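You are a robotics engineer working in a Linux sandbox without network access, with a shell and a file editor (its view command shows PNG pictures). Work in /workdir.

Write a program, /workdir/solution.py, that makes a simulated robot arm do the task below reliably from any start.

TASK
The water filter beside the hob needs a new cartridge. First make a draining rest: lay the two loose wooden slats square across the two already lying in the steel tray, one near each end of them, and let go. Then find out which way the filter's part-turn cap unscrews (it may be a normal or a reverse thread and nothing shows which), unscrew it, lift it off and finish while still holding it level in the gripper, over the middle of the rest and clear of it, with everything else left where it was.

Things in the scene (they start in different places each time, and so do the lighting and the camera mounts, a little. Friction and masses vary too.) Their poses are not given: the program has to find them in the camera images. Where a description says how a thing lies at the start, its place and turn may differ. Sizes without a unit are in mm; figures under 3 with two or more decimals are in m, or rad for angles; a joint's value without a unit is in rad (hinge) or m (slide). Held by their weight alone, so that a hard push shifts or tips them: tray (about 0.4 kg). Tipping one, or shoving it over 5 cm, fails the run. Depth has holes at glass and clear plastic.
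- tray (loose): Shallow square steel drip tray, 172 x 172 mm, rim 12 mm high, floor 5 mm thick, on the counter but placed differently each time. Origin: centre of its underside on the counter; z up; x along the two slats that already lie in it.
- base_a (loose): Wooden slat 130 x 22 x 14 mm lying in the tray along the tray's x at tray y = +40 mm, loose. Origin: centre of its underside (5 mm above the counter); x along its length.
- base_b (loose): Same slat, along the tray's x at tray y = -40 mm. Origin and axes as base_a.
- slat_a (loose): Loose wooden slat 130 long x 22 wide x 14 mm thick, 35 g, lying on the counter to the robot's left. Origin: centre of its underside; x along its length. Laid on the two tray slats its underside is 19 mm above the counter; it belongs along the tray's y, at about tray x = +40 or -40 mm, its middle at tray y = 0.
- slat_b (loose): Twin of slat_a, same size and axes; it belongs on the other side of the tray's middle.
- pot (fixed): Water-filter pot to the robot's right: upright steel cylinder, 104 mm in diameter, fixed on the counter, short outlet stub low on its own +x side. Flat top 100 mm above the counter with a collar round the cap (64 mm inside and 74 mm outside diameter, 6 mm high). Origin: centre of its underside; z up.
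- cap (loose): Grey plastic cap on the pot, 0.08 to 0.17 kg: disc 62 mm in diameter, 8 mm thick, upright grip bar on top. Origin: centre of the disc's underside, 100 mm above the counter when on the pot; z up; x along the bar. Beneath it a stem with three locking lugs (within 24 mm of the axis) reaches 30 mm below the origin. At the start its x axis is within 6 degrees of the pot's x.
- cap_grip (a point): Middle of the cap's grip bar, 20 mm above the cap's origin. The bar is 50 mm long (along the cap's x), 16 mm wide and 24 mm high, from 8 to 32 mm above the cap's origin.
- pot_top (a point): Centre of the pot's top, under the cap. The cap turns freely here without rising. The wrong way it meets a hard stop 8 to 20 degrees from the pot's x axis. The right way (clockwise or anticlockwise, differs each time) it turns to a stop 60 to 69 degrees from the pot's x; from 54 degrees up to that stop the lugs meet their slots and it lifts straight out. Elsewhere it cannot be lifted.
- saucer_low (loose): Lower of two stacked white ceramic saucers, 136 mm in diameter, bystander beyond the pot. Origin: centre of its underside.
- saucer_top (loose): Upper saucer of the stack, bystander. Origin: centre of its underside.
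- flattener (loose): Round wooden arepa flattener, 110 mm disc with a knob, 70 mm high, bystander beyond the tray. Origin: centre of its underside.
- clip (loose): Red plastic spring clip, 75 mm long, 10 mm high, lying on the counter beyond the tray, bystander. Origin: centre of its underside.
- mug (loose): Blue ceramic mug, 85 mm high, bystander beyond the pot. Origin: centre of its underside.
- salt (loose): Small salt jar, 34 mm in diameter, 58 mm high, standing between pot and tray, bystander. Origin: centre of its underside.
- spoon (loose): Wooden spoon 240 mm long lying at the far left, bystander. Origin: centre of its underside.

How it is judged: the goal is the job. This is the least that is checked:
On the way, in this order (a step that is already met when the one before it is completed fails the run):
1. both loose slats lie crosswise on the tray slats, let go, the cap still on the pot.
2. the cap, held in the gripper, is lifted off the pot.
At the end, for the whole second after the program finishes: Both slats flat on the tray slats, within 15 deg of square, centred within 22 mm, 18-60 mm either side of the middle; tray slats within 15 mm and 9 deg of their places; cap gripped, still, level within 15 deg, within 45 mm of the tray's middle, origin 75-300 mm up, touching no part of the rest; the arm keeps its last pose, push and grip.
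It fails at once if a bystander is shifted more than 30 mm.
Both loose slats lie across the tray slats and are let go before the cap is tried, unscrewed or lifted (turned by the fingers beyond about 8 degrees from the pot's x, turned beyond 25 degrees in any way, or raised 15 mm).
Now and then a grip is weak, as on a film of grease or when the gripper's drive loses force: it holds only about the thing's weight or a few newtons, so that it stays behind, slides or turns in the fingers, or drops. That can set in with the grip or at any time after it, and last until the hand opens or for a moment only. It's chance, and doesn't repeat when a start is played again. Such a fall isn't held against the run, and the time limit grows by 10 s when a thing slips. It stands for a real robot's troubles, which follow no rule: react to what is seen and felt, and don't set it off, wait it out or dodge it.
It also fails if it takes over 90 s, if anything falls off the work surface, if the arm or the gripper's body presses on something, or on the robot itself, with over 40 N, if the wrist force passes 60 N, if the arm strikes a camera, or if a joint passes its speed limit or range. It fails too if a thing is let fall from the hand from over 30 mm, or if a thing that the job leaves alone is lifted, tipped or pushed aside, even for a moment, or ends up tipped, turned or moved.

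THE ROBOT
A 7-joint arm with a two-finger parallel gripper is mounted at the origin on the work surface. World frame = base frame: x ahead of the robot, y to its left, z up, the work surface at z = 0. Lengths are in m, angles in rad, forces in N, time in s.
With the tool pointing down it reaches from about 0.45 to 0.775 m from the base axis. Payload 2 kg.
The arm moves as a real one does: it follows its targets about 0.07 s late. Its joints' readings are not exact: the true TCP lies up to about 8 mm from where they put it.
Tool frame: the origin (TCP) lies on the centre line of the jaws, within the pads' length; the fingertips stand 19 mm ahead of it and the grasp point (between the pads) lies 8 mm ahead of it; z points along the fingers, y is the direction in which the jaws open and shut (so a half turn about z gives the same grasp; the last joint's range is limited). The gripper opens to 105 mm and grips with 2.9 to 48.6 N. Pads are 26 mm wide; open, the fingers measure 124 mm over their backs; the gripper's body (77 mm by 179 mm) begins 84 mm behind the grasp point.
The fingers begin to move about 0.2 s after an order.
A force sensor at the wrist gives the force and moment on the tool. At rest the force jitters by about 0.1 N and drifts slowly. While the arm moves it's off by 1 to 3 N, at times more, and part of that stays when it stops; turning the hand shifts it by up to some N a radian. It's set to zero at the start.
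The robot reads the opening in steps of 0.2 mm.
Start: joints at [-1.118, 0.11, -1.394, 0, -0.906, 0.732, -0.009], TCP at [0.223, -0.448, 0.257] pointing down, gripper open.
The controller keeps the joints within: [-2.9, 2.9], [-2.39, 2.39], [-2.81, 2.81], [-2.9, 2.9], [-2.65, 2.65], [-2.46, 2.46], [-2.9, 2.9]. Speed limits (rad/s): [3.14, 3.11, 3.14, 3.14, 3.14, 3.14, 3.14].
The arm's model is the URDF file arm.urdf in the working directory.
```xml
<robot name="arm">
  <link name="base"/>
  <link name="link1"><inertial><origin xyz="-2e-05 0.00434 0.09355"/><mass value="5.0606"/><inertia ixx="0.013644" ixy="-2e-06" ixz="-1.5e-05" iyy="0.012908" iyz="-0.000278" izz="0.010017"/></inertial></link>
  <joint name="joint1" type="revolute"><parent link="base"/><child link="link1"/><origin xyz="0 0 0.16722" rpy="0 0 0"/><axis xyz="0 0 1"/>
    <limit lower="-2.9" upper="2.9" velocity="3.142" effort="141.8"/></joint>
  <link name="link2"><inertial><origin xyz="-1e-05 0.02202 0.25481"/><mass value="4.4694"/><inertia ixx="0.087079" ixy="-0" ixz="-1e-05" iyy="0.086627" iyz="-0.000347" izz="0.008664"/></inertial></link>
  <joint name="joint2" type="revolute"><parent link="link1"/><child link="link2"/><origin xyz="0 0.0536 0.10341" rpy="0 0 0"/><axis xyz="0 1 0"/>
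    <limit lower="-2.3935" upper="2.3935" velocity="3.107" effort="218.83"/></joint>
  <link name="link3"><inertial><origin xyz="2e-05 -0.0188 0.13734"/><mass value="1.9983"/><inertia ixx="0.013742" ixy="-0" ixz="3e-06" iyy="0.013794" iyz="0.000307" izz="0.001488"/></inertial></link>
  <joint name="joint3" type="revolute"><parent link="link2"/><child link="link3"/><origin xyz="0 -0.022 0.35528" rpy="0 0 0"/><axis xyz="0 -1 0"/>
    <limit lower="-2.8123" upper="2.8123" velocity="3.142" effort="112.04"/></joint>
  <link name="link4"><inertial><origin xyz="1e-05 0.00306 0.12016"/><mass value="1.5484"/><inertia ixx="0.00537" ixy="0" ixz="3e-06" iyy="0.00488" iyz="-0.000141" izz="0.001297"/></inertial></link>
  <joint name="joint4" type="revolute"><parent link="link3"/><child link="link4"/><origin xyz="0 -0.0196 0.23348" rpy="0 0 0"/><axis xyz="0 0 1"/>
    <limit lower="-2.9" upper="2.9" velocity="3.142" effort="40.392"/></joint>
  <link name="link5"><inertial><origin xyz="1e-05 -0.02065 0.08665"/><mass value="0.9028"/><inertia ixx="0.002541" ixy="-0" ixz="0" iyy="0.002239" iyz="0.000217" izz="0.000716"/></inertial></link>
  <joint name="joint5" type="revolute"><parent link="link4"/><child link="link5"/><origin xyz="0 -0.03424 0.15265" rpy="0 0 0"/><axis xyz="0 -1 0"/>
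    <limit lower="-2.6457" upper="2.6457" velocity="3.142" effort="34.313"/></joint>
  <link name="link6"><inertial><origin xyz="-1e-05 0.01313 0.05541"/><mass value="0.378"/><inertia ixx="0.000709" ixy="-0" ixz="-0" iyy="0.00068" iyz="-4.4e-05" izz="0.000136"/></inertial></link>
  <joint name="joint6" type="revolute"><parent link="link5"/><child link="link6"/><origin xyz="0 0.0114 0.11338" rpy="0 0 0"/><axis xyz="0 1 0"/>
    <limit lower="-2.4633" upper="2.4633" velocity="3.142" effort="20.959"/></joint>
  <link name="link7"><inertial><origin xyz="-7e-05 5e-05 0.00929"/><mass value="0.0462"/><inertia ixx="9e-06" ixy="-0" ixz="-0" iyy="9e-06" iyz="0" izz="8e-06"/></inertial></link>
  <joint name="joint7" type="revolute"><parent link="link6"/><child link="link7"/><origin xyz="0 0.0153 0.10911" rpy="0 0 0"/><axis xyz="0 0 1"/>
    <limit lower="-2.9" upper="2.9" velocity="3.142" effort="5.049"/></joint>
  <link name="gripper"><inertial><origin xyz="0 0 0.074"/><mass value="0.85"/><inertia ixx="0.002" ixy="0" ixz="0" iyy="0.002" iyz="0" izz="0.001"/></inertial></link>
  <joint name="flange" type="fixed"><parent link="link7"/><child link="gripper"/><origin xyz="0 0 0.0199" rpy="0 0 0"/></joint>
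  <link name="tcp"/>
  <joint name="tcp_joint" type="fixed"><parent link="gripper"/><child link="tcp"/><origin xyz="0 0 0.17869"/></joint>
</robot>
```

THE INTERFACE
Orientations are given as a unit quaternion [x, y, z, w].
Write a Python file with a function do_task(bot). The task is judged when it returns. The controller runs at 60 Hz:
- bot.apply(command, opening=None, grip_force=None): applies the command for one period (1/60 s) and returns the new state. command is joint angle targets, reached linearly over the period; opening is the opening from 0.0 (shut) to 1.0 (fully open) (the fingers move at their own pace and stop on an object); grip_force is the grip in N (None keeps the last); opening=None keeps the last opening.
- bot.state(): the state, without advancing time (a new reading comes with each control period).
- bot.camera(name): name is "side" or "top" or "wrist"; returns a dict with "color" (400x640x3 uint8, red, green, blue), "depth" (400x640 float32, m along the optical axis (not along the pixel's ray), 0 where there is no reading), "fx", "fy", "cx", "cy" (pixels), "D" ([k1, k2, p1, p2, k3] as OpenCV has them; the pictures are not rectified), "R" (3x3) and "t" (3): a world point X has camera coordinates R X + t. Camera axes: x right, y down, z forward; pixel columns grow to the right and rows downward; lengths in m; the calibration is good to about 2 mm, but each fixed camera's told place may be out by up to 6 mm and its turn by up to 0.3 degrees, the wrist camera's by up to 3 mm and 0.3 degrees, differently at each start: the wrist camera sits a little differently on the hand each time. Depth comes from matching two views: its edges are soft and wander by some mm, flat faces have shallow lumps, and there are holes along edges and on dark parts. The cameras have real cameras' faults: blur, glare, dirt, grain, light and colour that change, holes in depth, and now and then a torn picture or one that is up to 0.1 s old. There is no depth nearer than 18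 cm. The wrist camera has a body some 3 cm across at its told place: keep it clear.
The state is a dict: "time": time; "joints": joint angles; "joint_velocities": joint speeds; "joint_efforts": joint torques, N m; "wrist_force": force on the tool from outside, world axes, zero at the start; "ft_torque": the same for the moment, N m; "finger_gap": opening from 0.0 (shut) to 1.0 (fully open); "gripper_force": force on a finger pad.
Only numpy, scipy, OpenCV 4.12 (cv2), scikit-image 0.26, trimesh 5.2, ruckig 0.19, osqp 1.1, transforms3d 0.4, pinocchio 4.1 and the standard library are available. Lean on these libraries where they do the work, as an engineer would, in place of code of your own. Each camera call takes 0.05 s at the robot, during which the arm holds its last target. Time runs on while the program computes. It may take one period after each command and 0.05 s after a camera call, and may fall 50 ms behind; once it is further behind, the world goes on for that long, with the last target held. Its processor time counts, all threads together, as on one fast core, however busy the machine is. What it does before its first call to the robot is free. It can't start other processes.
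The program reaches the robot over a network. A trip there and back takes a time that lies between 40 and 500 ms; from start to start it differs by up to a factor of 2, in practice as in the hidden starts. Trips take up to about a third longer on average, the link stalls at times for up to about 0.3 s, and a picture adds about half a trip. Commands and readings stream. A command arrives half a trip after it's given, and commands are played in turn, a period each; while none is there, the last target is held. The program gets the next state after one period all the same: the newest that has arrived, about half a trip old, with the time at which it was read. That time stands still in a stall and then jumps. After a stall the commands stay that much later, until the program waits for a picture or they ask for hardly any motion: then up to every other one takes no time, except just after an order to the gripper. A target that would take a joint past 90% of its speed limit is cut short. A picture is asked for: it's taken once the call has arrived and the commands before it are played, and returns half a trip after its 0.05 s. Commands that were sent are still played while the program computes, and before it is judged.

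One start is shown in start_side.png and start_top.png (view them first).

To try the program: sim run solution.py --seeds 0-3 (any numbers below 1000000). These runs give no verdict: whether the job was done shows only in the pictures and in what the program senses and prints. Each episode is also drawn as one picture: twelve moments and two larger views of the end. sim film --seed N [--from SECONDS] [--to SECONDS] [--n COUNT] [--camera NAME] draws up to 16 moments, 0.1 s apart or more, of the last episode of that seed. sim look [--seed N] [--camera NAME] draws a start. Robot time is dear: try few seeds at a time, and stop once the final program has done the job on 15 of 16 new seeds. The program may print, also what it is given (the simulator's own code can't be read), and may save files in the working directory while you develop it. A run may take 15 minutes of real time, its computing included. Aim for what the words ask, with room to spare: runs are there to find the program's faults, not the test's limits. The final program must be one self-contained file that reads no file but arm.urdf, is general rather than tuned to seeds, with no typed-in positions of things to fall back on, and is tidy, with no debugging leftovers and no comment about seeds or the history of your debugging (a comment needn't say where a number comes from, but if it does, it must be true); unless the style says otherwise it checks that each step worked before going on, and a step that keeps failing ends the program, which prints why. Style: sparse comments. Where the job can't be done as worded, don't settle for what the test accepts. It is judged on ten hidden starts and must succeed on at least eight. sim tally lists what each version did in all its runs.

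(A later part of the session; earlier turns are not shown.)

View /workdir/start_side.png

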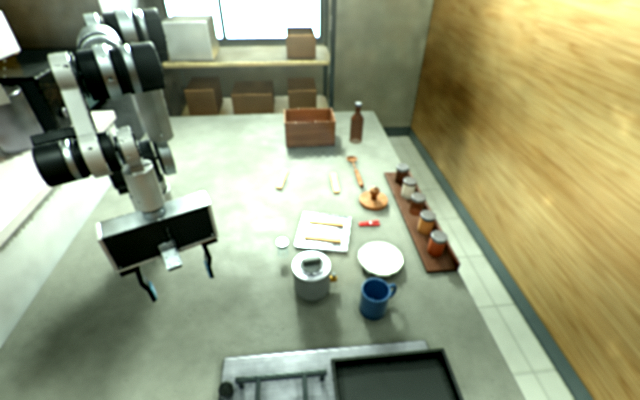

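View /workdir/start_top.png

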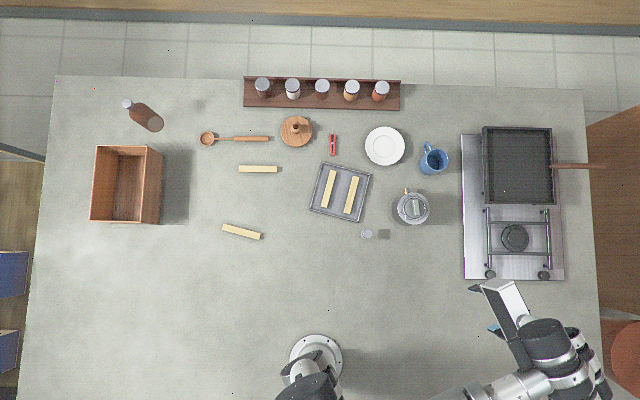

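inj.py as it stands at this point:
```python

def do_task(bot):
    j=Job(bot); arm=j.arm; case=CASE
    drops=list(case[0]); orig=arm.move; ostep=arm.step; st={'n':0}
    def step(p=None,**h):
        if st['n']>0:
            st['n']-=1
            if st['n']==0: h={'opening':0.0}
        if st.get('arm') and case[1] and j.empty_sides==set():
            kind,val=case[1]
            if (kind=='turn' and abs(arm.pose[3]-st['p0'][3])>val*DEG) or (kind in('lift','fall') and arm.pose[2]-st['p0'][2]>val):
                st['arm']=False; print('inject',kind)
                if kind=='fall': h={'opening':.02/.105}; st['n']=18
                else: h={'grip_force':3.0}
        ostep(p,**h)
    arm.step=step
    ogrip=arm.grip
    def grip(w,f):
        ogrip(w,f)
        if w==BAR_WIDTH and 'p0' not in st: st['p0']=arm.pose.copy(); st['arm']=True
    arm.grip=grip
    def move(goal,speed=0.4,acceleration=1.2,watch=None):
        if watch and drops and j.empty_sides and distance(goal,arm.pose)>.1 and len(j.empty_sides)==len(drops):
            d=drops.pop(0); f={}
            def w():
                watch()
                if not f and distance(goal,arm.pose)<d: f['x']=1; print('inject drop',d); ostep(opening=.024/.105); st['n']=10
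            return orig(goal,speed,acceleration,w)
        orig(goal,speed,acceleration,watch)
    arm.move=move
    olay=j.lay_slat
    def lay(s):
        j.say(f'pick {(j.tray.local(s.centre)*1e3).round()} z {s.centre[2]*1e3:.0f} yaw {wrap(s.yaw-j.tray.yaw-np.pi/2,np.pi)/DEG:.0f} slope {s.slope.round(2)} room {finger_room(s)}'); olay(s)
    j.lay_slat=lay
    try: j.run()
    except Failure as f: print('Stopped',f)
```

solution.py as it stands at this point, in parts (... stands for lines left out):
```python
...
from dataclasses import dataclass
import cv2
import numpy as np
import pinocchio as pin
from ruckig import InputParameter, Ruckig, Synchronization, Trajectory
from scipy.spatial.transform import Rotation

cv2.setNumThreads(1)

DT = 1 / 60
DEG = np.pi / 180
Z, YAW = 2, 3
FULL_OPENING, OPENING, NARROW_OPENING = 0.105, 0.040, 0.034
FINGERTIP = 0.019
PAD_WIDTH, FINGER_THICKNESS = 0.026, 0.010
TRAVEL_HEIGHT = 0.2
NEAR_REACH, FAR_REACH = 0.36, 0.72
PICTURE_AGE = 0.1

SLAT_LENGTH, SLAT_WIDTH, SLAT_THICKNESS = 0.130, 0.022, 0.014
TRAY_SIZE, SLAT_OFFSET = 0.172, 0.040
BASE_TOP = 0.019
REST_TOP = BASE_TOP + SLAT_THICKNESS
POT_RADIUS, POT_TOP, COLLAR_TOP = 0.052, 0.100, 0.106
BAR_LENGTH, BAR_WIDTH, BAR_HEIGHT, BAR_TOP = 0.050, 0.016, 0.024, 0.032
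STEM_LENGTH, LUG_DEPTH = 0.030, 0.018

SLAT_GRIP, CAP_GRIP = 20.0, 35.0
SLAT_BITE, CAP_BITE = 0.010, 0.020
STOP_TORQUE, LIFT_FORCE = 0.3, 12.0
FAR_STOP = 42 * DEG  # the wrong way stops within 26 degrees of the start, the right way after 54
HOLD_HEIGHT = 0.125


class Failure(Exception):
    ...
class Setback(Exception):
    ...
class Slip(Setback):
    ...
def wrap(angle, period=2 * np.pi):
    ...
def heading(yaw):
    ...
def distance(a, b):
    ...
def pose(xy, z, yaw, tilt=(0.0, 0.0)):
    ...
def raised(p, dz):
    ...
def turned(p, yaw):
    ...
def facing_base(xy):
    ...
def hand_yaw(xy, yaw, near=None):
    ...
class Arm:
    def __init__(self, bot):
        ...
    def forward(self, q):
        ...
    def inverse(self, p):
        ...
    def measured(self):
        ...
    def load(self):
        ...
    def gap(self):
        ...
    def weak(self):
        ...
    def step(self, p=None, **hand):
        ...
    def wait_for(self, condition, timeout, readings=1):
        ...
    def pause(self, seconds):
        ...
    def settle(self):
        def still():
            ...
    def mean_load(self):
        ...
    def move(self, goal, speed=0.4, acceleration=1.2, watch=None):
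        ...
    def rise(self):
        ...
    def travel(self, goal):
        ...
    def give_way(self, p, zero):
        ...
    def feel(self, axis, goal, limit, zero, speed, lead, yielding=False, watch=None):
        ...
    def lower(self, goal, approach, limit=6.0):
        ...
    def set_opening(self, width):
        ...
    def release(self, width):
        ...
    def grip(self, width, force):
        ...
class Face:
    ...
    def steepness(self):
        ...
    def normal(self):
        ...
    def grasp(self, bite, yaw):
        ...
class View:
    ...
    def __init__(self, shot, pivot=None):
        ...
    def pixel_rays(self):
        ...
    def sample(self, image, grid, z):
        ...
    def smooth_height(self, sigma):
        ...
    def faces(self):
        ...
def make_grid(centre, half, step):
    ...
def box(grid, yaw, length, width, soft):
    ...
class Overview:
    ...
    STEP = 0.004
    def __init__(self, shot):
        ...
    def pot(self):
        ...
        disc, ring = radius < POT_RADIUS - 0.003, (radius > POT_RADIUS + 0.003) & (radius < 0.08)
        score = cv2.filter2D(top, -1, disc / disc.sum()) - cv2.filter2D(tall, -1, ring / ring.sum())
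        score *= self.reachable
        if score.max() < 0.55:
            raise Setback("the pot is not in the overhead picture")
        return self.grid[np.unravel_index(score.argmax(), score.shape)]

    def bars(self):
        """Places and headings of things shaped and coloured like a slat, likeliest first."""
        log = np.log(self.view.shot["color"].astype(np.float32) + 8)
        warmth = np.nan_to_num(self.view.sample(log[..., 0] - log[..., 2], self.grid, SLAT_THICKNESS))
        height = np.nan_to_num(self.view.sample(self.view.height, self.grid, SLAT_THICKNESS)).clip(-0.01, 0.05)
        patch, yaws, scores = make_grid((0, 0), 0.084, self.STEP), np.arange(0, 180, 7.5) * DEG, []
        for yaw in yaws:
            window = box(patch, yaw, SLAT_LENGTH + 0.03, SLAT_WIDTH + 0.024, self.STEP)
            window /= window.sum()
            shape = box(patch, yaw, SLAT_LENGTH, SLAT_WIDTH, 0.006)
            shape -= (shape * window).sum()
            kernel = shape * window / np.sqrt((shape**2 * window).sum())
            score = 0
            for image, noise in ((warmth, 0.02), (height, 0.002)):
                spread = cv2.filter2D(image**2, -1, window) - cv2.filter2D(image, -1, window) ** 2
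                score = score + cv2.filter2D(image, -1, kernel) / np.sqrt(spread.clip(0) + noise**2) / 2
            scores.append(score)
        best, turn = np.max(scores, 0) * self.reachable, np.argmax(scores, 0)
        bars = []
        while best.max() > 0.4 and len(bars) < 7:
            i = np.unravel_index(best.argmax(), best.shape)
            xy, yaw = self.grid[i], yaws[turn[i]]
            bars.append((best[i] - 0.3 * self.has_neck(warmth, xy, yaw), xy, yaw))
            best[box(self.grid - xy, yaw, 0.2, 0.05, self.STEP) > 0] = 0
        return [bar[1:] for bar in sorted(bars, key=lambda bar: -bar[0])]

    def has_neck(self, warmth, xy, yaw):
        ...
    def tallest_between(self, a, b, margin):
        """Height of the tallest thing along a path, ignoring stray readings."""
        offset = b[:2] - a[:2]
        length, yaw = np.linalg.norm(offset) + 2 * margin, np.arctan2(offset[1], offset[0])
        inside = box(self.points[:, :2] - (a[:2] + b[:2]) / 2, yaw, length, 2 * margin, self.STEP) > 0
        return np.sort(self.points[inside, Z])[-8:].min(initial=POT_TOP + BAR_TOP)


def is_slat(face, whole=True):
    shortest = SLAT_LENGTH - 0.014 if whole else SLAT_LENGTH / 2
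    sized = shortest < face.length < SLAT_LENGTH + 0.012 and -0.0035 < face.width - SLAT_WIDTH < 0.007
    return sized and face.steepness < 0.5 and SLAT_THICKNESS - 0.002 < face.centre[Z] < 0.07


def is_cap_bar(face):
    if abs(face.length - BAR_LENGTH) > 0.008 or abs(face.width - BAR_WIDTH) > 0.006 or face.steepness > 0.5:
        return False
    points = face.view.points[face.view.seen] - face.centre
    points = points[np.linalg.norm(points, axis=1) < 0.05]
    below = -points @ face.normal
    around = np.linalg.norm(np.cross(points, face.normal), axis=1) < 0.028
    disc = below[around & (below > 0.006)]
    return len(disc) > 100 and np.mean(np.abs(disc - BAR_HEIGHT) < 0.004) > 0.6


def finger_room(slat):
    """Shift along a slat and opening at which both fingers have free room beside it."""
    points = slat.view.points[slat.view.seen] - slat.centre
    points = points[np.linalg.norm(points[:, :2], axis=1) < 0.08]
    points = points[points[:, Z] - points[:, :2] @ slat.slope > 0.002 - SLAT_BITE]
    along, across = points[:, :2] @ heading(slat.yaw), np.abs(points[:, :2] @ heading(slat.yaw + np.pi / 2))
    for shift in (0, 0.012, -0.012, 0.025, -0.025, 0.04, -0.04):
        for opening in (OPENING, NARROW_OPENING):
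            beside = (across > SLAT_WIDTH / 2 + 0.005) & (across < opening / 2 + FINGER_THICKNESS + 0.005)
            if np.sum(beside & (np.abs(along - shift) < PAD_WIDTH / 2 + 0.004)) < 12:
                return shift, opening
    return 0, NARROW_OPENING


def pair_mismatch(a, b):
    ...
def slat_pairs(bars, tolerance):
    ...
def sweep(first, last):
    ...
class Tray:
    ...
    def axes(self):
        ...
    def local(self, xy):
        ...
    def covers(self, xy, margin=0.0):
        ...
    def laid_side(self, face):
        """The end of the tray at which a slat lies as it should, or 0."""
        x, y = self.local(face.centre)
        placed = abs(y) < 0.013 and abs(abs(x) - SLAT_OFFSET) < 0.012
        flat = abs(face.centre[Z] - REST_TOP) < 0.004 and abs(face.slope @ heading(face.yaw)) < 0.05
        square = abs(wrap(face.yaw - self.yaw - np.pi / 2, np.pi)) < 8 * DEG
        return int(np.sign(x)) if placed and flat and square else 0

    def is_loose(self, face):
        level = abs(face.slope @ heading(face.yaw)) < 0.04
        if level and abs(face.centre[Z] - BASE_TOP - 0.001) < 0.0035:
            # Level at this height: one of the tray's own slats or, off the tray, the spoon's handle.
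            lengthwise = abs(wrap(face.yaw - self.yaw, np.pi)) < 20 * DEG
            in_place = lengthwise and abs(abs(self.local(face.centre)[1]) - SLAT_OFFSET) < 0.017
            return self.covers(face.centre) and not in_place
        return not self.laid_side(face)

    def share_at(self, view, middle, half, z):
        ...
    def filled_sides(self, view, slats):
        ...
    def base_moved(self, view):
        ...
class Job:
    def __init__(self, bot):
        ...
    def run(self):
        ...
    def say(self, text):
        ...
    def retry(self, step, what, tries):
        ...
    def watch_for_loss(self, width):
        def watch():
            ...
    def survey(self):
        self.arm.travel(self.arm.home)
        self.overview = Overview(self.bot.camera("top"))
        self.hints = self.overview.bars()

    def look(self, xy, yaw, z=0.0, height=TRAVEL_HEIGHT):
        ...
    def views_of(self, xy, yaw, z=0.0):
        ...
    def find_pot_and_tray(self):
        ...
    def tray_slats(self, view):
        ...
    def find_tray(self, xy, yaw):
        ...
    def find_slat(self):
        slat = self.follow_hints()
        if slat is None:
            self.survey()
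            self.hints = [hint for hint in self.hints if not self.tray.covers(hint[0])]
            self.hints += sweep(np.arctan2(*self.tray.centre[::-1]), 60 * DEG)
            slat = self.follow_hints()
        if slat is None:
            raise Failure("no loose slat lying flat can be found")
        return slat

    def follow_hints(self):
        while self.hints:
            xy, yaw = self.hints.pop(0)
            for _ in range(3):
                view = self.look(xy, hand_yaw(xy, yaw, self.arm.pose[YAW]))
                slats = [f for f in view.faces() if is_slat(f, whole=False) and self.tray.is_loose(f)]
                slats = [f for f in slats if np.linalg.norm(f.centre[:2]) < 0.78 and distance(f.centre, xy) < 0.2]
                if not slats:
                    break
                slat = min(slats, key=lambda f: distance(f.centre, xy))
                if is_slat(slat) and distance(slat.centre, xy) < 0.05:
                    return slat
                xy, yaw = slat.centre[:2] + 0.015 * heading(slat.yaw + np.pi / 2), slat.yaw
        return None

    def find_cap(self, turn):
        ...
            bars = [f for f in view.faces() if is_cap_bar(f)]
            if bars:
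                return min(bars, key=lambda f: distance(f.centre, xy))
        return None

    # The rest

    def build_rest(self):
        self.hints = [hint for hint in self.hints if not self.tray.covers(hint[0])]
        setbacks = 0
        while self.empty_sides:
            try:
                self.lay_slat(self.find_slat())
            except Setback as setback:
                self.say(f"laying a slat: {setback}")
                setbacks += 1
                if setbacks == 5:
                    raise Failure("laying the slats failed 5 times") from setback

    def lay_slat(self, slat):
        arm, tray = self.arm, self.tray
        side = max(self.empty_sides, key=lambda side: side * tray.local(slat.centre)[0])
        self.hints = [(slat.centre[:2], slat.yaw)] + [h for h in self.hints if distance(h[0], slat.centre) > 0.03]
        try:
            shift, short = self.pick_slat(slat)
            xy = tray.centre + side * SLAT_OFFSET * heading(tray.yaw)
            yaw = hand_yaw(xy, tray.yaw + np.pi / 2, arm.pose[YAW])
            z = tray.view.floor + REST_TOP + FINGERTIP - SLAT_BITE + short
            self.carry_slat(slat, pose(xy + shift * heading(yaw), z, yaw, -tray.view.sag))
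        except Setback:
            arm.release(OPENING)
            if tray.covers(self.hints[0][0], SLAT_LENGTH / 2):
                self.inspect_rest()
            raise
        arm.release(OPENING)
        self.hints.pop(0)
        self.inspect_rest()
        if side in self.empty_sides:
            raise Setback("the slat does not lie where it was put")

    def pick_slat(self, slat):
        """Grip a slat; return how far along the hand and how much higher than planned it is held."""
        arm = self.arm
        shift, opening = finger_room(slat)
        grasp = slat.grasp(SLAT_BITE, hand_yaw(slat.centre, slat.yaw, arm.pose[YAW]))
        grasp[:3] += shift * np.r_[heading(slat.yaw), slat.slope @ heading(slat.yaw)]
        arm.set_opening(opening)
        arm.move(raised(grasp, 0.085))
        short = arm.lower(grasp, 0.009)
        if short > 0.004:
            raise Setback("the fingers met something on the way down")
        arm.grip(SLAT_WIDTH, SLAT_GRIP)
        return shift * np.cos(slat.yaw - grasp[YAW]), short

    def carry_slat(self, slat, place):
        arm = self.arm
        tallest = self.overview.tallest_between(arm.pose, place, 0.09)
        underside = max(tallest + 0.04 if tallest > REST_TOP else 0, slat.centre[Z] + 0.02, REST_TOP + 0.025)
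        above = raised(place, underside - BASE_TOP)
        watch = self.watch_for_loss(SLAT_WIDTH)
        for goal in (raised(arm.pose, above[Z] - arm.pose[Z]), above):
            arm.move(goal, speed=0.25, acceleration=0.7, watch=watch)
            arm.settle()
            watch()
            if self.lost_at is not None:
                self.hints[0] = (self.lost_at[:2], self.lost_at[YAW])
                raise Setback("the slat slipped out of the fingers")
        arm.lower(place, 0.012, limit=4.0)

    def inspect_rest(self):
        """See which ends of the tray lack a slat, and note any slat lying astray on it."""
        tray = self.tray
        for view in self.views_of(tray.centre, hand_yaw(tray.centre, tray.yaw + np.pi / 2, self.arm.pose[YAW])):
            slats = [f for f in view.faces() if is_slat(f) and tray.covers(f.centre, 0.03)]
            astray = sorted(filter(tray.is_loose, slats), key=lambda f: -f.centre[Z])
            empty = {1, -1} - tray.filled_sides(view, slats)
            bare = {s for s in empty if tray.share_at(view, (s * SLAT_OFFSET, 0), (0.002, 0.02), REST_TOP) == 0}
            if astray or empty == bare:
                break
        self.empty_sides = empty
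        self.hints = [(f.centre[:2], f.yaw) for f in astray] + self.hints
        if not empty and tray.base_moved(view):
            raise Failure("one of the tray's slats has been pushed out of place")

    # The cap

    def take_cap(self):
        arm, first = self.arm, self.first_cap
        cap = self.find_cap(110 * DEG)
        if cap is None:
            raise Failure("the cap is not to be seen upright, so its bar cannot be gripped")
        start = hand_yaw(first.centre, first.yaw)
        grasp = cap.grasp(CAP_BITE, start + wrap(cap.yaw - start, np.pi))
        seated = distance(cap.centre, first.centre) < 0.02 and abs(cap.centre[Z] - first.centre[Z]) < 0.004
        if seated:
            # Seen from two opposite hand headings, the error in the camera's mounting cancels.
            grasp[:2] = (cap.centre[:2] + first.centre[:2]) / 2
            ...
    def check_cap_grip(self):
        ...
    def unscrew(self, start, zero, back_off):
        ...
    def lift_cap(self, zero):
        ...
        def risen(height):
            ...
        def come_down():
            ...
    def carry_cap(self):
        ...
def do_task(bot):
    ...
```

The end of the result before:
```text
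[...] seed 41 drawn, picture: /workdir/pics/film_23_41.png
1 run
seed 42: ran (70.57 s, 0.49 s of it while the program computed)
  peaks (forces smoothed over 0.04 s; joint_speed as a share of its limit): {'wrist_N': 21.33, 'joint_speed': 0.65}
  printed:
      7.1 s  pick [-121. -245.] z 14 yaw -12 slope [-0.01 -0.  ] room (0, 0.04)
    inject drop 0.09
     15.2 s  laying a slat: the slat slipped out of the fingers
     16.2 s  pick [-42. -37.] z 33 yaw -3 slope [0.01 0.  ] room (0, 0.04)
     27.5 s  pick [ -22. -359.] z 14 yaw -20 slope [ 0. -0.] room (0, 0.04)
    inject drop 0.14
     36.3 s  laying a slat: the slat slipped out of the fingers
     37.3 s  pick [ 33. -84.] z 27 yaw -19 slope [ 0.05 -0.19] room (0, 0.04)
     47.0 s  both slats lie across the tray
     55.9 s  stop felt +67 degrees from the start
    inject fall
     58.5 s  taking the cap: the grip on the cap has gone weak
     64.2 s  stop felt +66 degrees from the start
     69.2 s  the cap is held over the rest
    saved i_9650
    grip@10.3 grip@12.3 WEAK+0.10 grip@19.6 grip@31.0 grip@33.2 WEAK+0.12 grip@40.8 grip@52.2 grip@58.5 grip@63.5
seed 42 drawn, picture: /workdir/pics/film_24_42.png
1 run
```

```bash
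cd /workdir; cat > t9.py <<'E'
from solution import *
import pickle,sys
def cm(z,lo,hi):
    im=cv2.applyColorMap(np.clip((np.nan_to_num(z)-lo)/(hi-lo)*255,0,255).astype('uint8'),cv2.COLORMAP_TURBO); im[np.isnan(z)]=0; return im
cols=[]
for t,a in zip(sys.argv[1::2],sys.argv[2::2]):
    o=pickle.load(open(f'data/{t}.pkl','rb')); rows=[]
    for n,k,c in [p for p in o['pics'] if p[0]=='wrist'][int(a):int(a)+5]:
        v=View(c); rows.append(cv2.resize(np.hstack([c['color'][:210,160:480,::-1],cm(v.height,0,.05)[:210,160:480]]),None,fx=1.5,fy=1.5)); print(t,o['log'][k-1][3]['time'])
        for f in v.faces():
            if f.width<.035 and f.length>.05: print('    ',(f.centre*1000).round(1),round(f.yaw/DEG%180,1),round(f.length*1000,1),round(f.width*1000,1),f.slope.round(2),'SLAT'*bool(is_slat(f)))
    cols.append(np.vstack(rows))
cv2.imwrite('m.png',np.hstack(cols))
E
python t9.py i_4289 3 i_6855 5
```

View /workdir/m.png

```text
i_4289 14.9667
     [542.7 242.1  22. ] 72.2 95.6 14.9 [ 0.01 -0.01] 
     [485.5 194.3  14.1] 87.1 127.5 23.7 [ 0.02 -0.  ] SLAT
     [635.9 183.5  19. ] 164.6 127.4 22.2 [-0. -0.] SLAT
     [613.6 106.9  19.1] 164.4 126.0 22.2 [-0. -0.] SLAT
     [657.8 -20.5  17.8] 102.9 55.5 23.5 [-0.01  0.  ] 
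i_4289 16.125
     [760.6 245.8  19. ] 107.9 99.0 16.5 [0.2  0.06] 
     [548.8 257.9  22. ] 71.8 124.1 13.4 [ 0.03 -0.01] 
     [487.4 202.1  14. ] 87.6 114.6 23.7 [ 0. -0.] 
     [638.4 185.3  19. ] 164.5 125.6 22.3 [-0.01 -0.02] SLAT
     [621.3 108.2  19.2] 162.9 122.0 21.7 [-0.01 -0.03] SLAT
i_4289 17.2667
     [548.4 260.9  22. ] 72.1 124.5 14.4 [ 0. -0.] 
     [757.1 253.1  18.6] 106.8 108.6 16.9 [0.31 0.08] 
     [486.  197.4  14. ] 88.3 124.9 21.8 [-0.01  0.  ] SLAT
     [636.2 186.6  19. ] 164.4 126.9 22.0 [ 0.   -0.01] SLAT
     [615.  109.2  19.2] 165.2 128.8 23.3 [-0.   -0.01] SLAT
i_4289 26.9417
     [543.  241.2  22. ] 71.8 95.3 15.0 [ 0.02 -0.01] 
     [582.4 156.9  33.1] 74.8 126.0 22.4 [ 0.01 -0.  ] SLAT
     [650.6 179.7  19. ] 165.0 97.1 22.1 [0.   0.01] 
     [628.  102.9  19.1] 164.6 93.4 22.5 [-0.    0.01] 
     [658.4 -21.4  17.8] 104.6 56.3 24.0 [-0.03  0.  ] 
i_4289 28.7083
     [760.  246.4  19.5] 106.5 115.4 15.3 [0.02 0.  ] 
     [664.2 173.6  19.1] 161.0 66.9 22.8 [ 0. -0.] 
i_6855 17.9583
     [369.7 259.7  14.2] 93.5 126.0 23.6 [-0.01 -0.  ] SLAT
     [659.2 262.7  19.3] 70.8 72.4 16.6 [ 0.15 -0.05] 
     [545.6 191.4  28.2] 86.3 123.7 20.8 [-0.04 -0.19] SLAT
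     [481.7 165.   19. ] 169.4 99.7 21.6 [-0.  0.] 
     [74.  -3.6 10. ] 86.5 71.9 30.6 [-0.05  0.01] 
i_6855 27.55
     [370.5 231.5  14. ] 94.4 70.4 23.7 [ 0.01 -0.01] 
     [526.6 120.4  33.1] 81.4 125.0 22.4 [-0.01  0.  ] SLAT
     [476.2 166.1  19. ] 168.9 88.9 22.6 [ 0.   -0.01] 
     [463.3  87.7  19.1] 171.3 89.6 23.1 [-0.  0.] 
i_6855 28.9083
     [369.8 243.6  14. ] 93.9 96.5 24.1 [ 0. -0.] 
     [527.4 122.3  33.1] 81.2 122.3 22.1 [ 0.01 -0.  ] SLAT
     [476.1 165.8  18.9] 169.5 87.0 21.1 [0.01 0.02] 
     [464.1  87.2  19.1] 170.8 87.8 23.9 [-0.   -0.01] 
i_6855 30.2917
     [369.6 263.3  14.1] 93.5 125.3 21.7 [0.01 0.  ] SLAT
     [666.1 287.6  19.1] 70.6 112.9 16.3 [ 0.16 -0.06] 
     [477.  169.5  19. ] 169.7 90.8 22.4 [-0.    0.02] 
     [527.3 123.9  33.1] 81.4 123.5 23.5 [ 0.01 -0.  ] SLAT
     [475.8  89.3  19.1] 168.3 71.0 22.3 [-0. -0.] 
i_6855 38.3667
     [421.3 156.3  30.8] 81.2 123.7 14.9 [0.02 0.05] 
     [526.4 120.8  33. ] 82.4 124.5 21.7 [-0.01  0.  ] SLAT
     [475.1 166.4  19. ] 170.0 90.6 22.4 [0. 0.] 
     [463.7  87.5  19.1] 170.1 90.6 22.2 [-0. -0.] 
     [44.1 55.2  9.5] 146.6 56.1 24.6 [-0.01 -0.01]
```

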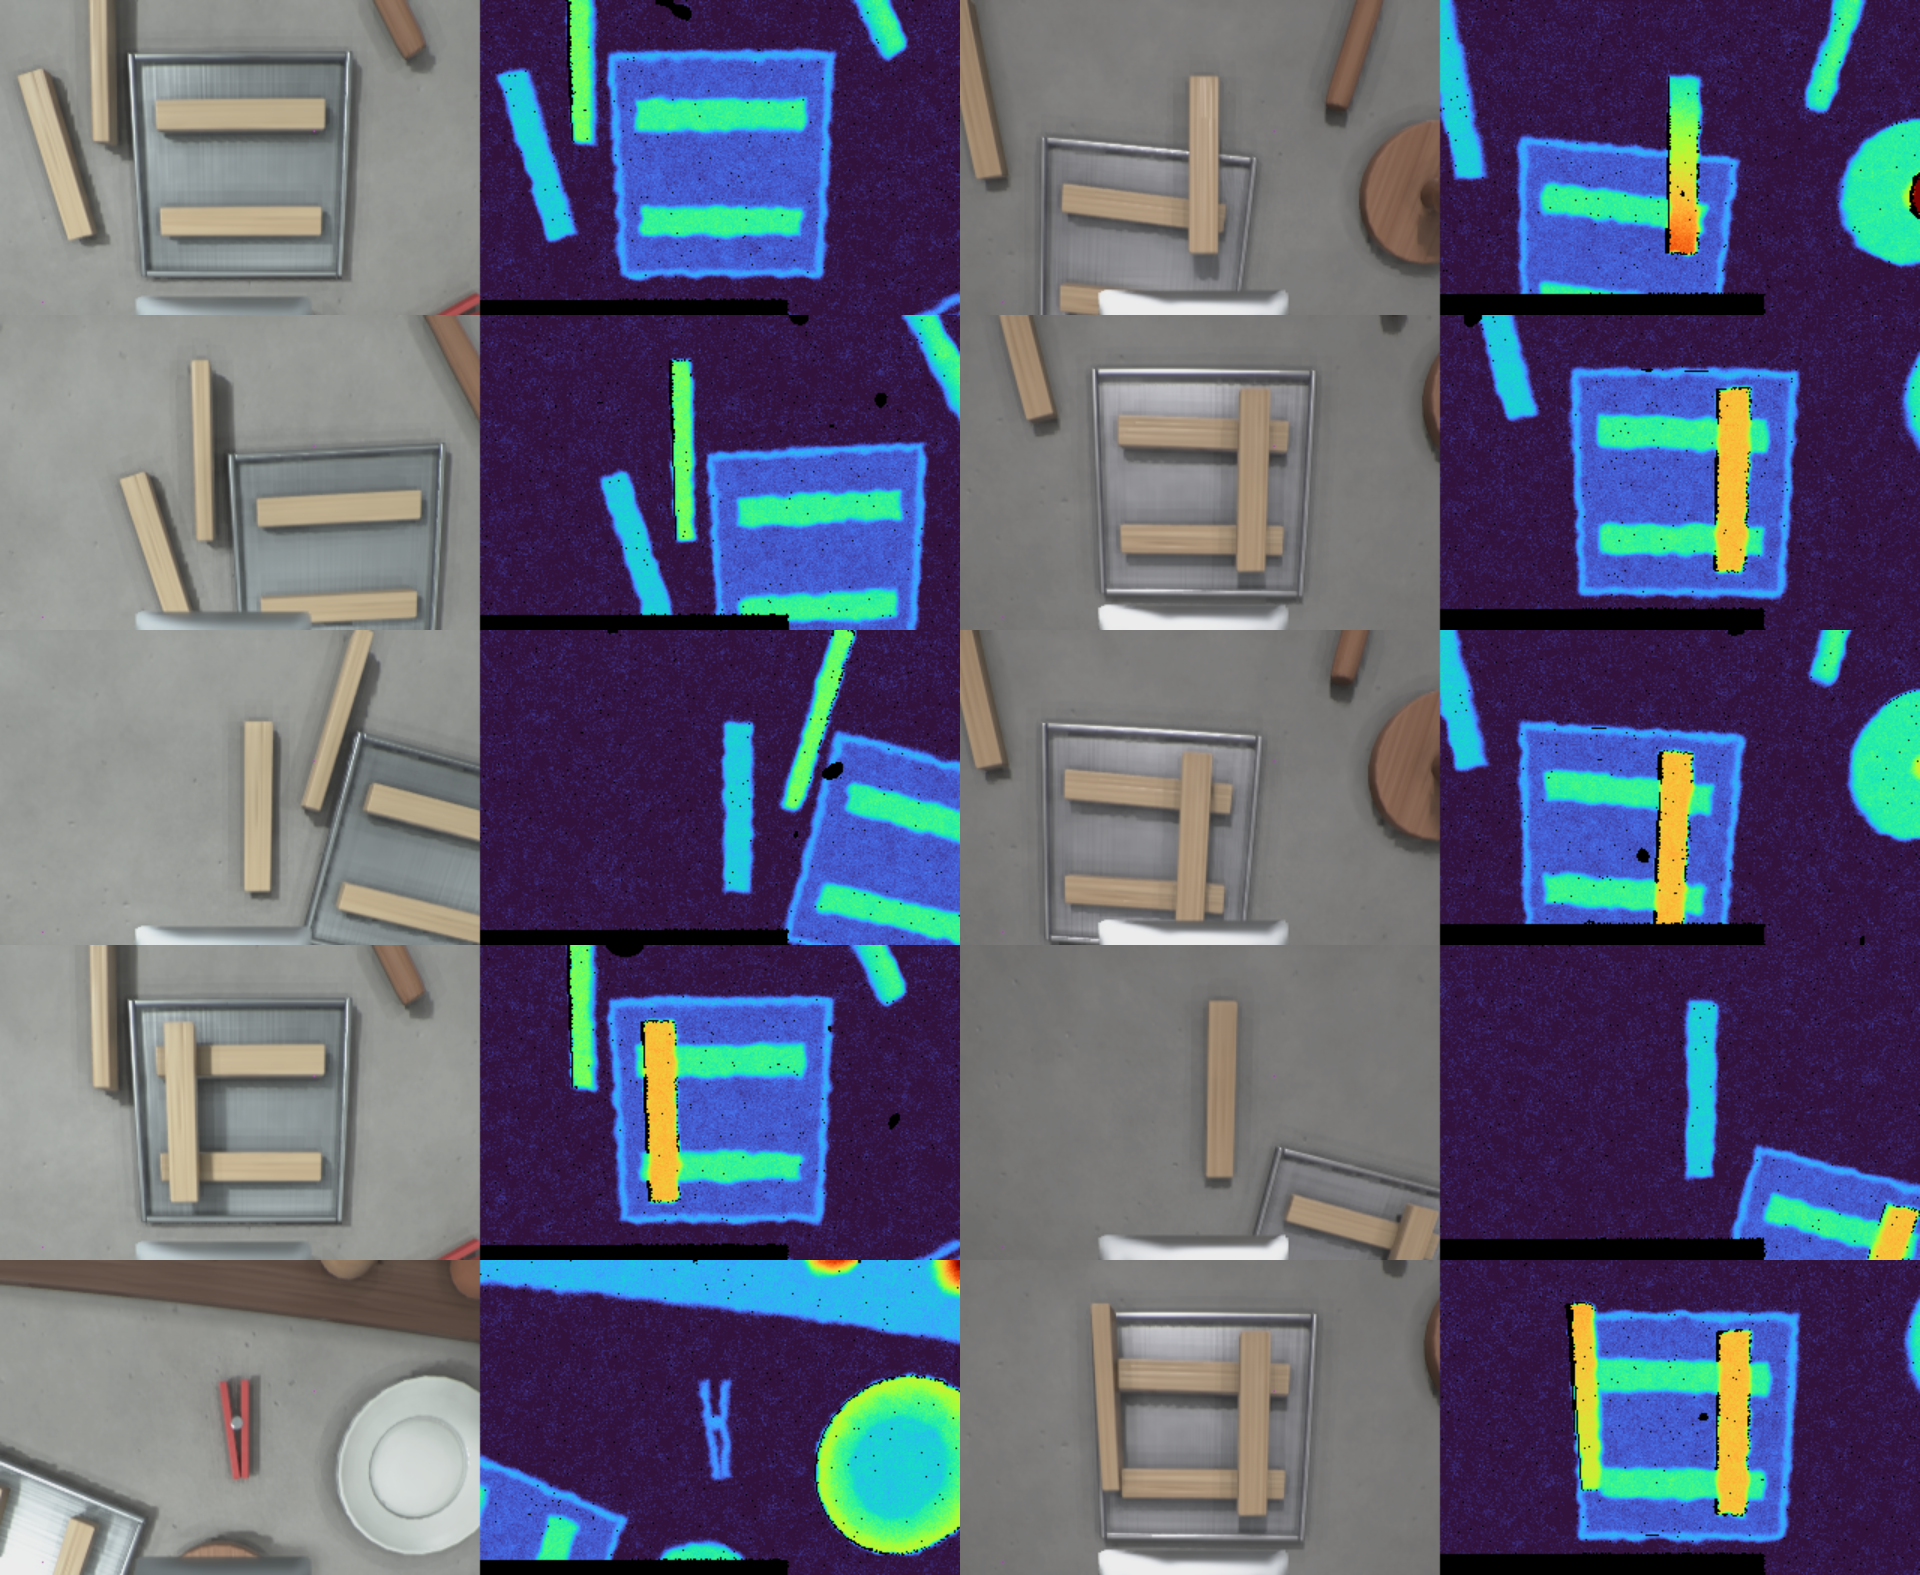

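```bash
cd /workdir; python - <<'E'
s=open('solution.py').read()
def rep(a,b):
    global s
    assert s.count(a)==1,(s.count(a),a)
    s=s.replace(a,b)
a=s.index("def is_slat("); b=s.index("def is_cap_bar")
s=s[:a]+'''def on_edge(face):
    return face.width < (SLAT_WIDTH + SLAT_THICKNESS) / 2


def is_slat(face, whole=True):
    if on_edge(face):
        # The spoon's handle is as narrow, but shorter and lower.
        width, lowest, shortest = SLAT_THICKNESS, SLAT_WIDTH - 0.0012, SLAT_LENGTH - 0.011
    else:
        width, lowest, shortest = SLAT_WIDTH, SLAT_THICKNESS - 0.002, SLAT_LENGTH - 0.014
    long_enough = face.length > (shortest if whole else SLAT_LENGTH / 2)
    sized = long_enough and face.length < SLAT_LENGTH + 0.012 and -0.0035 < face.width - width < 0.007
    return sized and face.steepness < 0.55 and lowest < face.centre[Z] < 0.07


'''+s[b:]
rep("def finger_room(slat):","def finger_room(slat, width, bite):")
rep("> 0.002 - SLAT_BITE]","> 0.002 - bite]")
rep('''        for opening in (OPENING, NARROW_OPENING):
            beside = (across > SLAT_WIDTH / 2 + 0.005)''','''        for opening in (width + 0.018, width + 0.012):
            beside = (across > width / 2 + 0.005)''')
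rep("    return 0, NARROW_OPENING","    return 0, width + 0.012")
rep("FULL_OPENING, OPENING, NARROW_OPENING = 0.105, 0.040, 0.034","FULL_OPENING, OPENING = 0.105, 0.040")
rep("SLAT_BITE, CAP_BITE = 0.010, 0.020","SLAT_BITE, EDGE_BITE, CAP_BITE = 0.010, 0.009, 0.020\nTIPPING_ROLL = 44 * DEG")
rep('''        return int(np.sign(x)) if placed and flat and square else 0''','''        return int(np.sign(x)) if placed and flat and square and not on_edge(face) else 0''')
rep("        if level and abs(face.centre[Z] - BASE_TOP - 0.001) < 0.0035:","        if level and not on_edge(face) and abs(face.centre[Z] - BASE_TOP - 0.001) < 0.0035:")
rep('raise Failure("no loose slat lying flat can be found")','raise Failure("no loose slat can be found")')
rep('''                if is_slat(slat) and distance(slat.centre, xy) < 0.05:
                    return slat
''','''                if is_slat(slat) and distance(slat.centre, xy) < 0.05:
                    for other in slats:
                        if other is not slat and all(distance(other.centre, h[0]) > 0.04 for h in self.hints):
                            self.hints.insert(0, (other.centre[:2], other.yaw))
                    return slat
''')
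rep('''        self.hints = self.overview.bars()
''','''        self.hints = list(self.overview.bars)
''')
rep('''    def bars(self):''','''    def find_bars(self):''')
rep('''< 0.006)]

    def pot''','''< 0.006)]
        self.bars = self.find_bars()

    def pot''')
rep('''def on_edge(''','''    def free_spot(self, near):
        """A bare place, with bare counter beyond it for the leaning hand; as place and azimuth."""
        spots = [(r * heading(a), a) for r in (0.4, 0.45) for a in np.arange(-10, 90, 5) * DEG]
        for xy, azimuth in sorted(spots, key=lambda spot: distance(spot[0], near)):
            beyond = xy + 0.12 * heading(azimuth)
            if all(min(distance(bar[0], xy), distance(bar[0], beyond)) > 0.15 for bar in self.bars):
                if self.tallest_between(xy, beyond, 0.09) < 0.016:
                    return xy, azimuth
        raise Failure("there is no free room in which to tip the slat over")


def on_edge(''')
s=s.replace("BAR_TOP)\n\n\n    def free_spot","BAR_TOP)\n\n    def free_spot")
a=s.index("    def build_rest("); b=s.index("    def inspect_rest")
s=s[:a]+'''    def build_rest(self):
        self.hints = [hint for hint in self.hints if not self.tray.covers(hint[0])]
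        for _ in range(8):
            try:
                slat = self.find_slat()
                others = [hint for hint in self.hints if distance(hint[0], slat.centre) > 0.03]
                self.hints = [(slat.centre[:2], slat.yaw)] + others
                if on_edge(slat):
                    self.tip_flat(slat)
                else:
                    self.lay_slat(slat)
            except Setback as setback:
                self.say(f"laying a slat: {setback}")
                self.arm.release(OPENING)
                if self.hints and self.tray.covers(self.hints[0][0], 0.03):
                    self.inspect_rest()
            if not self.empty_sides:
                return
        raise Failure("the slats still do not lie across the tray after 8 tries")

    def lay_slat(self, slat):
        arm, tray = self.arm, self.tray
        side = max(self.empty_sides, key=lambda side: side * tray.local(slat.centre)[0])
        shift, short = self.pick_slat(slat, SLAT_WIDTH, SLAT_BITE)
        xy = tray.centre + side * SLAT_OFFSET * heading(tray.yaw)
        yaw = hand_yaw(xy, tray.yaw + np.pi / 2, arm.pose[YAW])
        z = tray.view.floor + REST_TOP + FINGERTIP - SLAT_BITE + short
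        place = pose(xy + shift * heading(yaw), z, yaw, -tray.view.sag)
        self.carry_slat(slat, SLAT_WIDTH, place, BASE_TOP)
        arm.lower(place, 0.012, limit=4.0)
        arm.release(OPENING)
        self.hints.pop(0)
        self.inspect_rest()
        if side in self.empty_sides:
            self.say("the slat does not lie where it was put")

    def tip_flat(self, slat):
        """Stand a slat that fell on edge on its corner, leaning past its balance, and let it go."""
        arm = self.arm
        self.say("a slat lies on edge; tipping it flat")
        xy, azimuth = self.overview.free_spot(slat.centre)
        self.pick_slat(slat, SLAT_THICKNESS, EDGE_BITE)
        yaw = hand_yaw(xy, azimuth + np.pi / 2, arm.pose[YAW])
        reach = SLAT_WIDTH - EDGE_BITE + FINGERTIP
        self.carry_slat(slat, SLAT_THICKNESS, pose(xy, slat.view.floor + reach, yaw), 0.0)
        self.hints[0] = (xy, yaw)
        back = np.r_[np.sin(TIPPING_ROLL) * heading(azimuth), np.cos(TIPPING_ROLL), 0, 0, 0]
        corner = slat.view.floor + SLAT_THICKNESS / 2 * np.sin(TIPPING_ROLL)
        leaning = pose(xy, corner, yaw, TIPPING_ROLL * heading(azimuth + np.pi / 2)) + reach * back
        arm.move(raised(leaning, 0.045))
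        arm.lower(raised(leaning, -0.008), 0.017, limit=3.0)
        arm.release(SLAT_THICKNESS + 0.007)
        arm.move(arm.pose + 0.03 * back, speed=0.06)
        arm.move(raised(arm.pose, 0.04))

    def pick_slat(self, slat, width, bite):
        """Grip a slat; return how far along the hand and how much higher than planned it is held."""
        arm = self.arm
        shift, opening = finger_room(slat, width, bite)
        grasp = slat.grasp(bite, hand_yaw(slat.centre, slat.yaw, arm.pose[YAW]))
        grasp[:3] += shift * np.r_[heading(slat.yaw), slat.slope @ heading(slat.yaw)]
        arm.set_opening(opening)
        arm.move(raised(grasp, 0.085))
        short = arm.lower(grasp, bite - 0.001)
        if short > 0.004:
            raise Setback("the fingers met something on the way down")
        arm.grip(width, SLAT_GRIP)
        return shift * np.cos(slat.yaw - grasp[YAW]), short

    def carry_slat(self, slat, width, place, support):
        """Bring the held slat over a pose at which it would rest on a support of the given height."""
        arm = self.arm
        tallest = self.overview.tallest_between(arm.pose, place, 0.09)
        underside = max(tallest + 0.04 if tallest > REST_TOP else 0, slat.centre[Z] + 0.02, REST_TOP + 0.025)
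        above = raised(place, underside - support)
        watch = self.watch_for_loss(width)
        for goal in (raised(arm.pose, above[Z] - arm.pose[Z]), above):
            arm.move(goal, speed=0.25, acceleration=0.7, watch=watch)
            arm.settle()
            watch()
            if self.lost_at is not None:
                self.hints[0] = (self.lost_at[:2], self.lost_at[YAW])
                raise Setback("the slat slipped out of the fingers")

'''+s[b:]
open('solution.py','w').write(s)
E
sed -i 's/ room {finger_room(s)}//' inj.py
cat > t10.py <<'E'
from solution import *
import pickle,glob
for fn in sorted(glob.glob('data/[abci]_*.pkl')):
    o=pickle.load(open(fn,'rb')); ov=Overview(o['pics'][0][2])
    E=[(round(f.length*1e3),round(f.width*1e3,1),round(f.centre[2]*1e3,1)) for n,k,c in o['pics'] if n=='wrist' for f in View(c).faces() if on_edge(f) and is_slat(f)]
    S=[(round(f.length*1e3),round(f.width*1e3,1),round(f.centre[2]*1e3,1)) for n,k,c in o['pics'] if n=='wrist' for f in View(c).faces() if on_edge(f) and f.width>.012 and .1<f.length<.14 and not is_slat(f)]
    print(fn,ov.free_spot(np.array([.5,.2])),E,[tuple(map(float,x)) for x in S])
E
python t10.py
r(){ (cat solution.py; echo "TAG='j'; CASE=$2"; cat inj.py rec.py) > dev$1.py; sim run dev$1.py --seeds $1; }
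r 40 "((.16,.06),('turn',10))"; r 41 "((.13,.10),('lift',.008))"
```

```text
data/a_0987.pkl (array([0.28925442, 0.34472   ]), np.float64(0.8726646259971648)) [] [(114.0, 16.1, 18.9), (111.0, 16.3, 18.9)]
data/a_5166.pkl (array([0.31819805, 0.31819805]), np.float64(0.7853981633974483)) [] [(111.0, 16.1, 19.2), (111.0, 15.4, 19.3)]
data/b_0501.pkl (array([0.1690473 , 0.36252311]), np.float64(1.1344640137963142)) [] [(135.0, 12.3, 73.3), (112.0, 16.0, 18.3), (108.0, 15.5, 19.1)]
data/b_0766.pkl (array([0.13680806, 0.37587705]), np.float64(1.2217304763960306)) [] [(113.0, 15.7, 19.2)]
data/b_5166.pkl (array([0.31819805, 0.31819805]), np.float64(0.7853981633974483)) [] [(111.0, 16.7, 19.1), (113.0, 14.9, 19.4)]
data/b_7511.pkl (array([ 0.3939231 , -0.06945927]), np.float64(-0.17453292519943295)) [] [(110.0, 15.0, 18.7)]
data/b_9091.pkl (array([0.2       , 0.34641016]), np.float64(1.0471975511965976)) [] [(112.0, 15.5, 19.0)]
data/b_9202.pkl (array([0.2       , 0.34641016]), np.float64(1.0471975511965976)) [] [(105.0, 16.1, 18.7)]
data/c_4078.pkl (array([0.28925442, 0.34472   ]), np.float64(0.8726646259971648)) [] [(113.0, 15.6, 19.1)]
data/c_5383.pkl (array([0.43466662, 0.11646857]), np.float64(0.2617993877991494)) [] [(114.0, 16.1, 19.2), (107.0, 16.1, 19.1)]
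data/c_7992.pkl (array([0.36252311, 0.1690473 ]), np.float64(0.4363323129985824)) [] [(110.0, 16.1, 18.6), (110.0, 15.7, 18.9)]
data/c_9387.pkl (array([0.28925442, 0.34472   ]), np.float64(0.8726646259971648)) [] [(110.0, 16.8, 18.6), (112.0, 15.7, 19.2), (112.0, 16.3, 19.0)]
data/i_4289.pkl (array([0.28284271, 0.28284271]), np.float64(0.7853981633974483)) [(124, np.float64(13.4), np.float64(22.0)), (124, np.float64(14.4), np.float64(22.0)), (124, np.float64(15.6), np.float64(21.9)), (123, np.float64(13.7), np.float64(22.1)), (125, np.float64(15.5), np.float64(22.0)), (123, np.float64(13.8), np.float64(22.1)), (119, np.float64(14.9), np.float64(22.0))] [(112.0, 16.0, 19.2), (109.0, 16.9, 18.6), (115.0, 15.3, 19.5), (115.0, 16.8, 19.3), (113.0, 16.1, 19.3), (112.0, 16.1, 19.2), (108.0, 16.9, 19.0)]
data/i_6855.pkl (array([ 0.44316349, -0.07814168]), np.float64(-0.17453292519943295)) [(124, np.float64(14.9), np.float64(30.8)), (125, np.float64(13.9), np.float64(30.6)), (125, np.float64(16.1), np.float64(30.7)), (126, np.float64(15.1), np.float64(30.7))] [(112.0, 15.9, 19.1), (113.0, 16.3, 19.1), (113.0, 16.0, 19.4), (115.0, 15.1, 19.4), (115.0, 16.1, 19.3), (114.0, 15.6, 19.3), (111.0, 16.4, 19.3), (111.0, 15.4, 19.2)]
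data/i_9650.pkl (array([0.2581094 , 0.36861842]), np.float64(0.9599310885968813)) [] [(116.0, 17.0, 19.2)]
seed 40: ran (70.74 s, 0.49 s of it while the program computed)
  peaks (forces smoothed over 0.04 s; joint_speed as a share of its limit): {'wrist_N': 13.55, 'joint_speed': 0.61}
  printed:
      6.9 s  pick [ 132. -193.] z 14 yaw -11 slope [-0.  0.]
    inject drop 0.16
     12.6 s  laying a slat: the slat slipped out of the fingers
     16.2 s  a slat lies on edge; tipping it flat
     29.4 s  pick [361. -55.] z 14 yaw 60 slope [-0.02 -0.02]
     41.6 s  pick [147. -16.] z 14 yaw 13 slope [-0.01  0.  ]
    inject drop 0.06
     47.5 s  laying a slat: the slat slipped out of the fingers
     50.0 s  both slats lie across the tray
    inject turn
     56.9 s  the grip on the cap has gone weak; gripping again
     59.1 s  stop felt +19 degrees from the start
     63.5 s  stop felt -64 degrees from the start
     69.3 s  the cap is held over the rest
    saved j_4289
    grip@10.1 grip@11.7 WEAK+0.13 grip@19.0 WEAK+0.06 back after 0.35 grip@32.9 grip@45.0 grip@46.8 WEAK+0.32 grip@56.2 grip@58.2
seed 40 drawn, picture: /workdir/pics/film_25_40.png
1 run
seed 41: stopped at 90.00 s: out of time (90.0 s, 0.4 s of it while the program computed)
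  peaks (forces smoothed over 0.04 s; joint_speed as a share of its limit): {'wrist_N': 14.42, 'joint_speed': 0.54}
  printed:
      7.3 s  pick [ -72. -185.] z 14 yaw 16 slope [-0.01 -0.  ]
    inject drop 0.13
     13.2 s  laying a slat: the slat slipped out of the fingers
     18.0 s  pick [-47. -75.] z 28 yaw 5 slope [-0.04 -0.19]
     30.3 s  pick [ 138. -121.] z 14 yaw 12 slope [0.01 0.  ]
    inject drop 0.1
     35.8 s  laying a slat: the slat slipped out of the fingers
     39.6 s  a slat lies on edge; tipping it flat
     52.8 s  pick [ 285. -174.] z 14 yaw 63 slope [-0.  0.]
     62.9 s  both slats lie across the tray
     69.7 s  stop felt +12 degrees from the start
     74.2 s  stop felt -72 degrees from the start
    inject lift
     76.5 s  taking the cap: the grip on the cap has gone weak
     84.6 s  stop felt -72 degrees from the start
    saved j_6855
    grip@10.9 grip@12.5 WEAK+0.15 grip@21.4 grip@33.6 grip@35.2 WEAK+0.14 grip@42.9 grip@56.1 grip@68.8 grip@84.1
seed 41 drawn, picture: /workdir/pics/film_26_41.png
1 run
```

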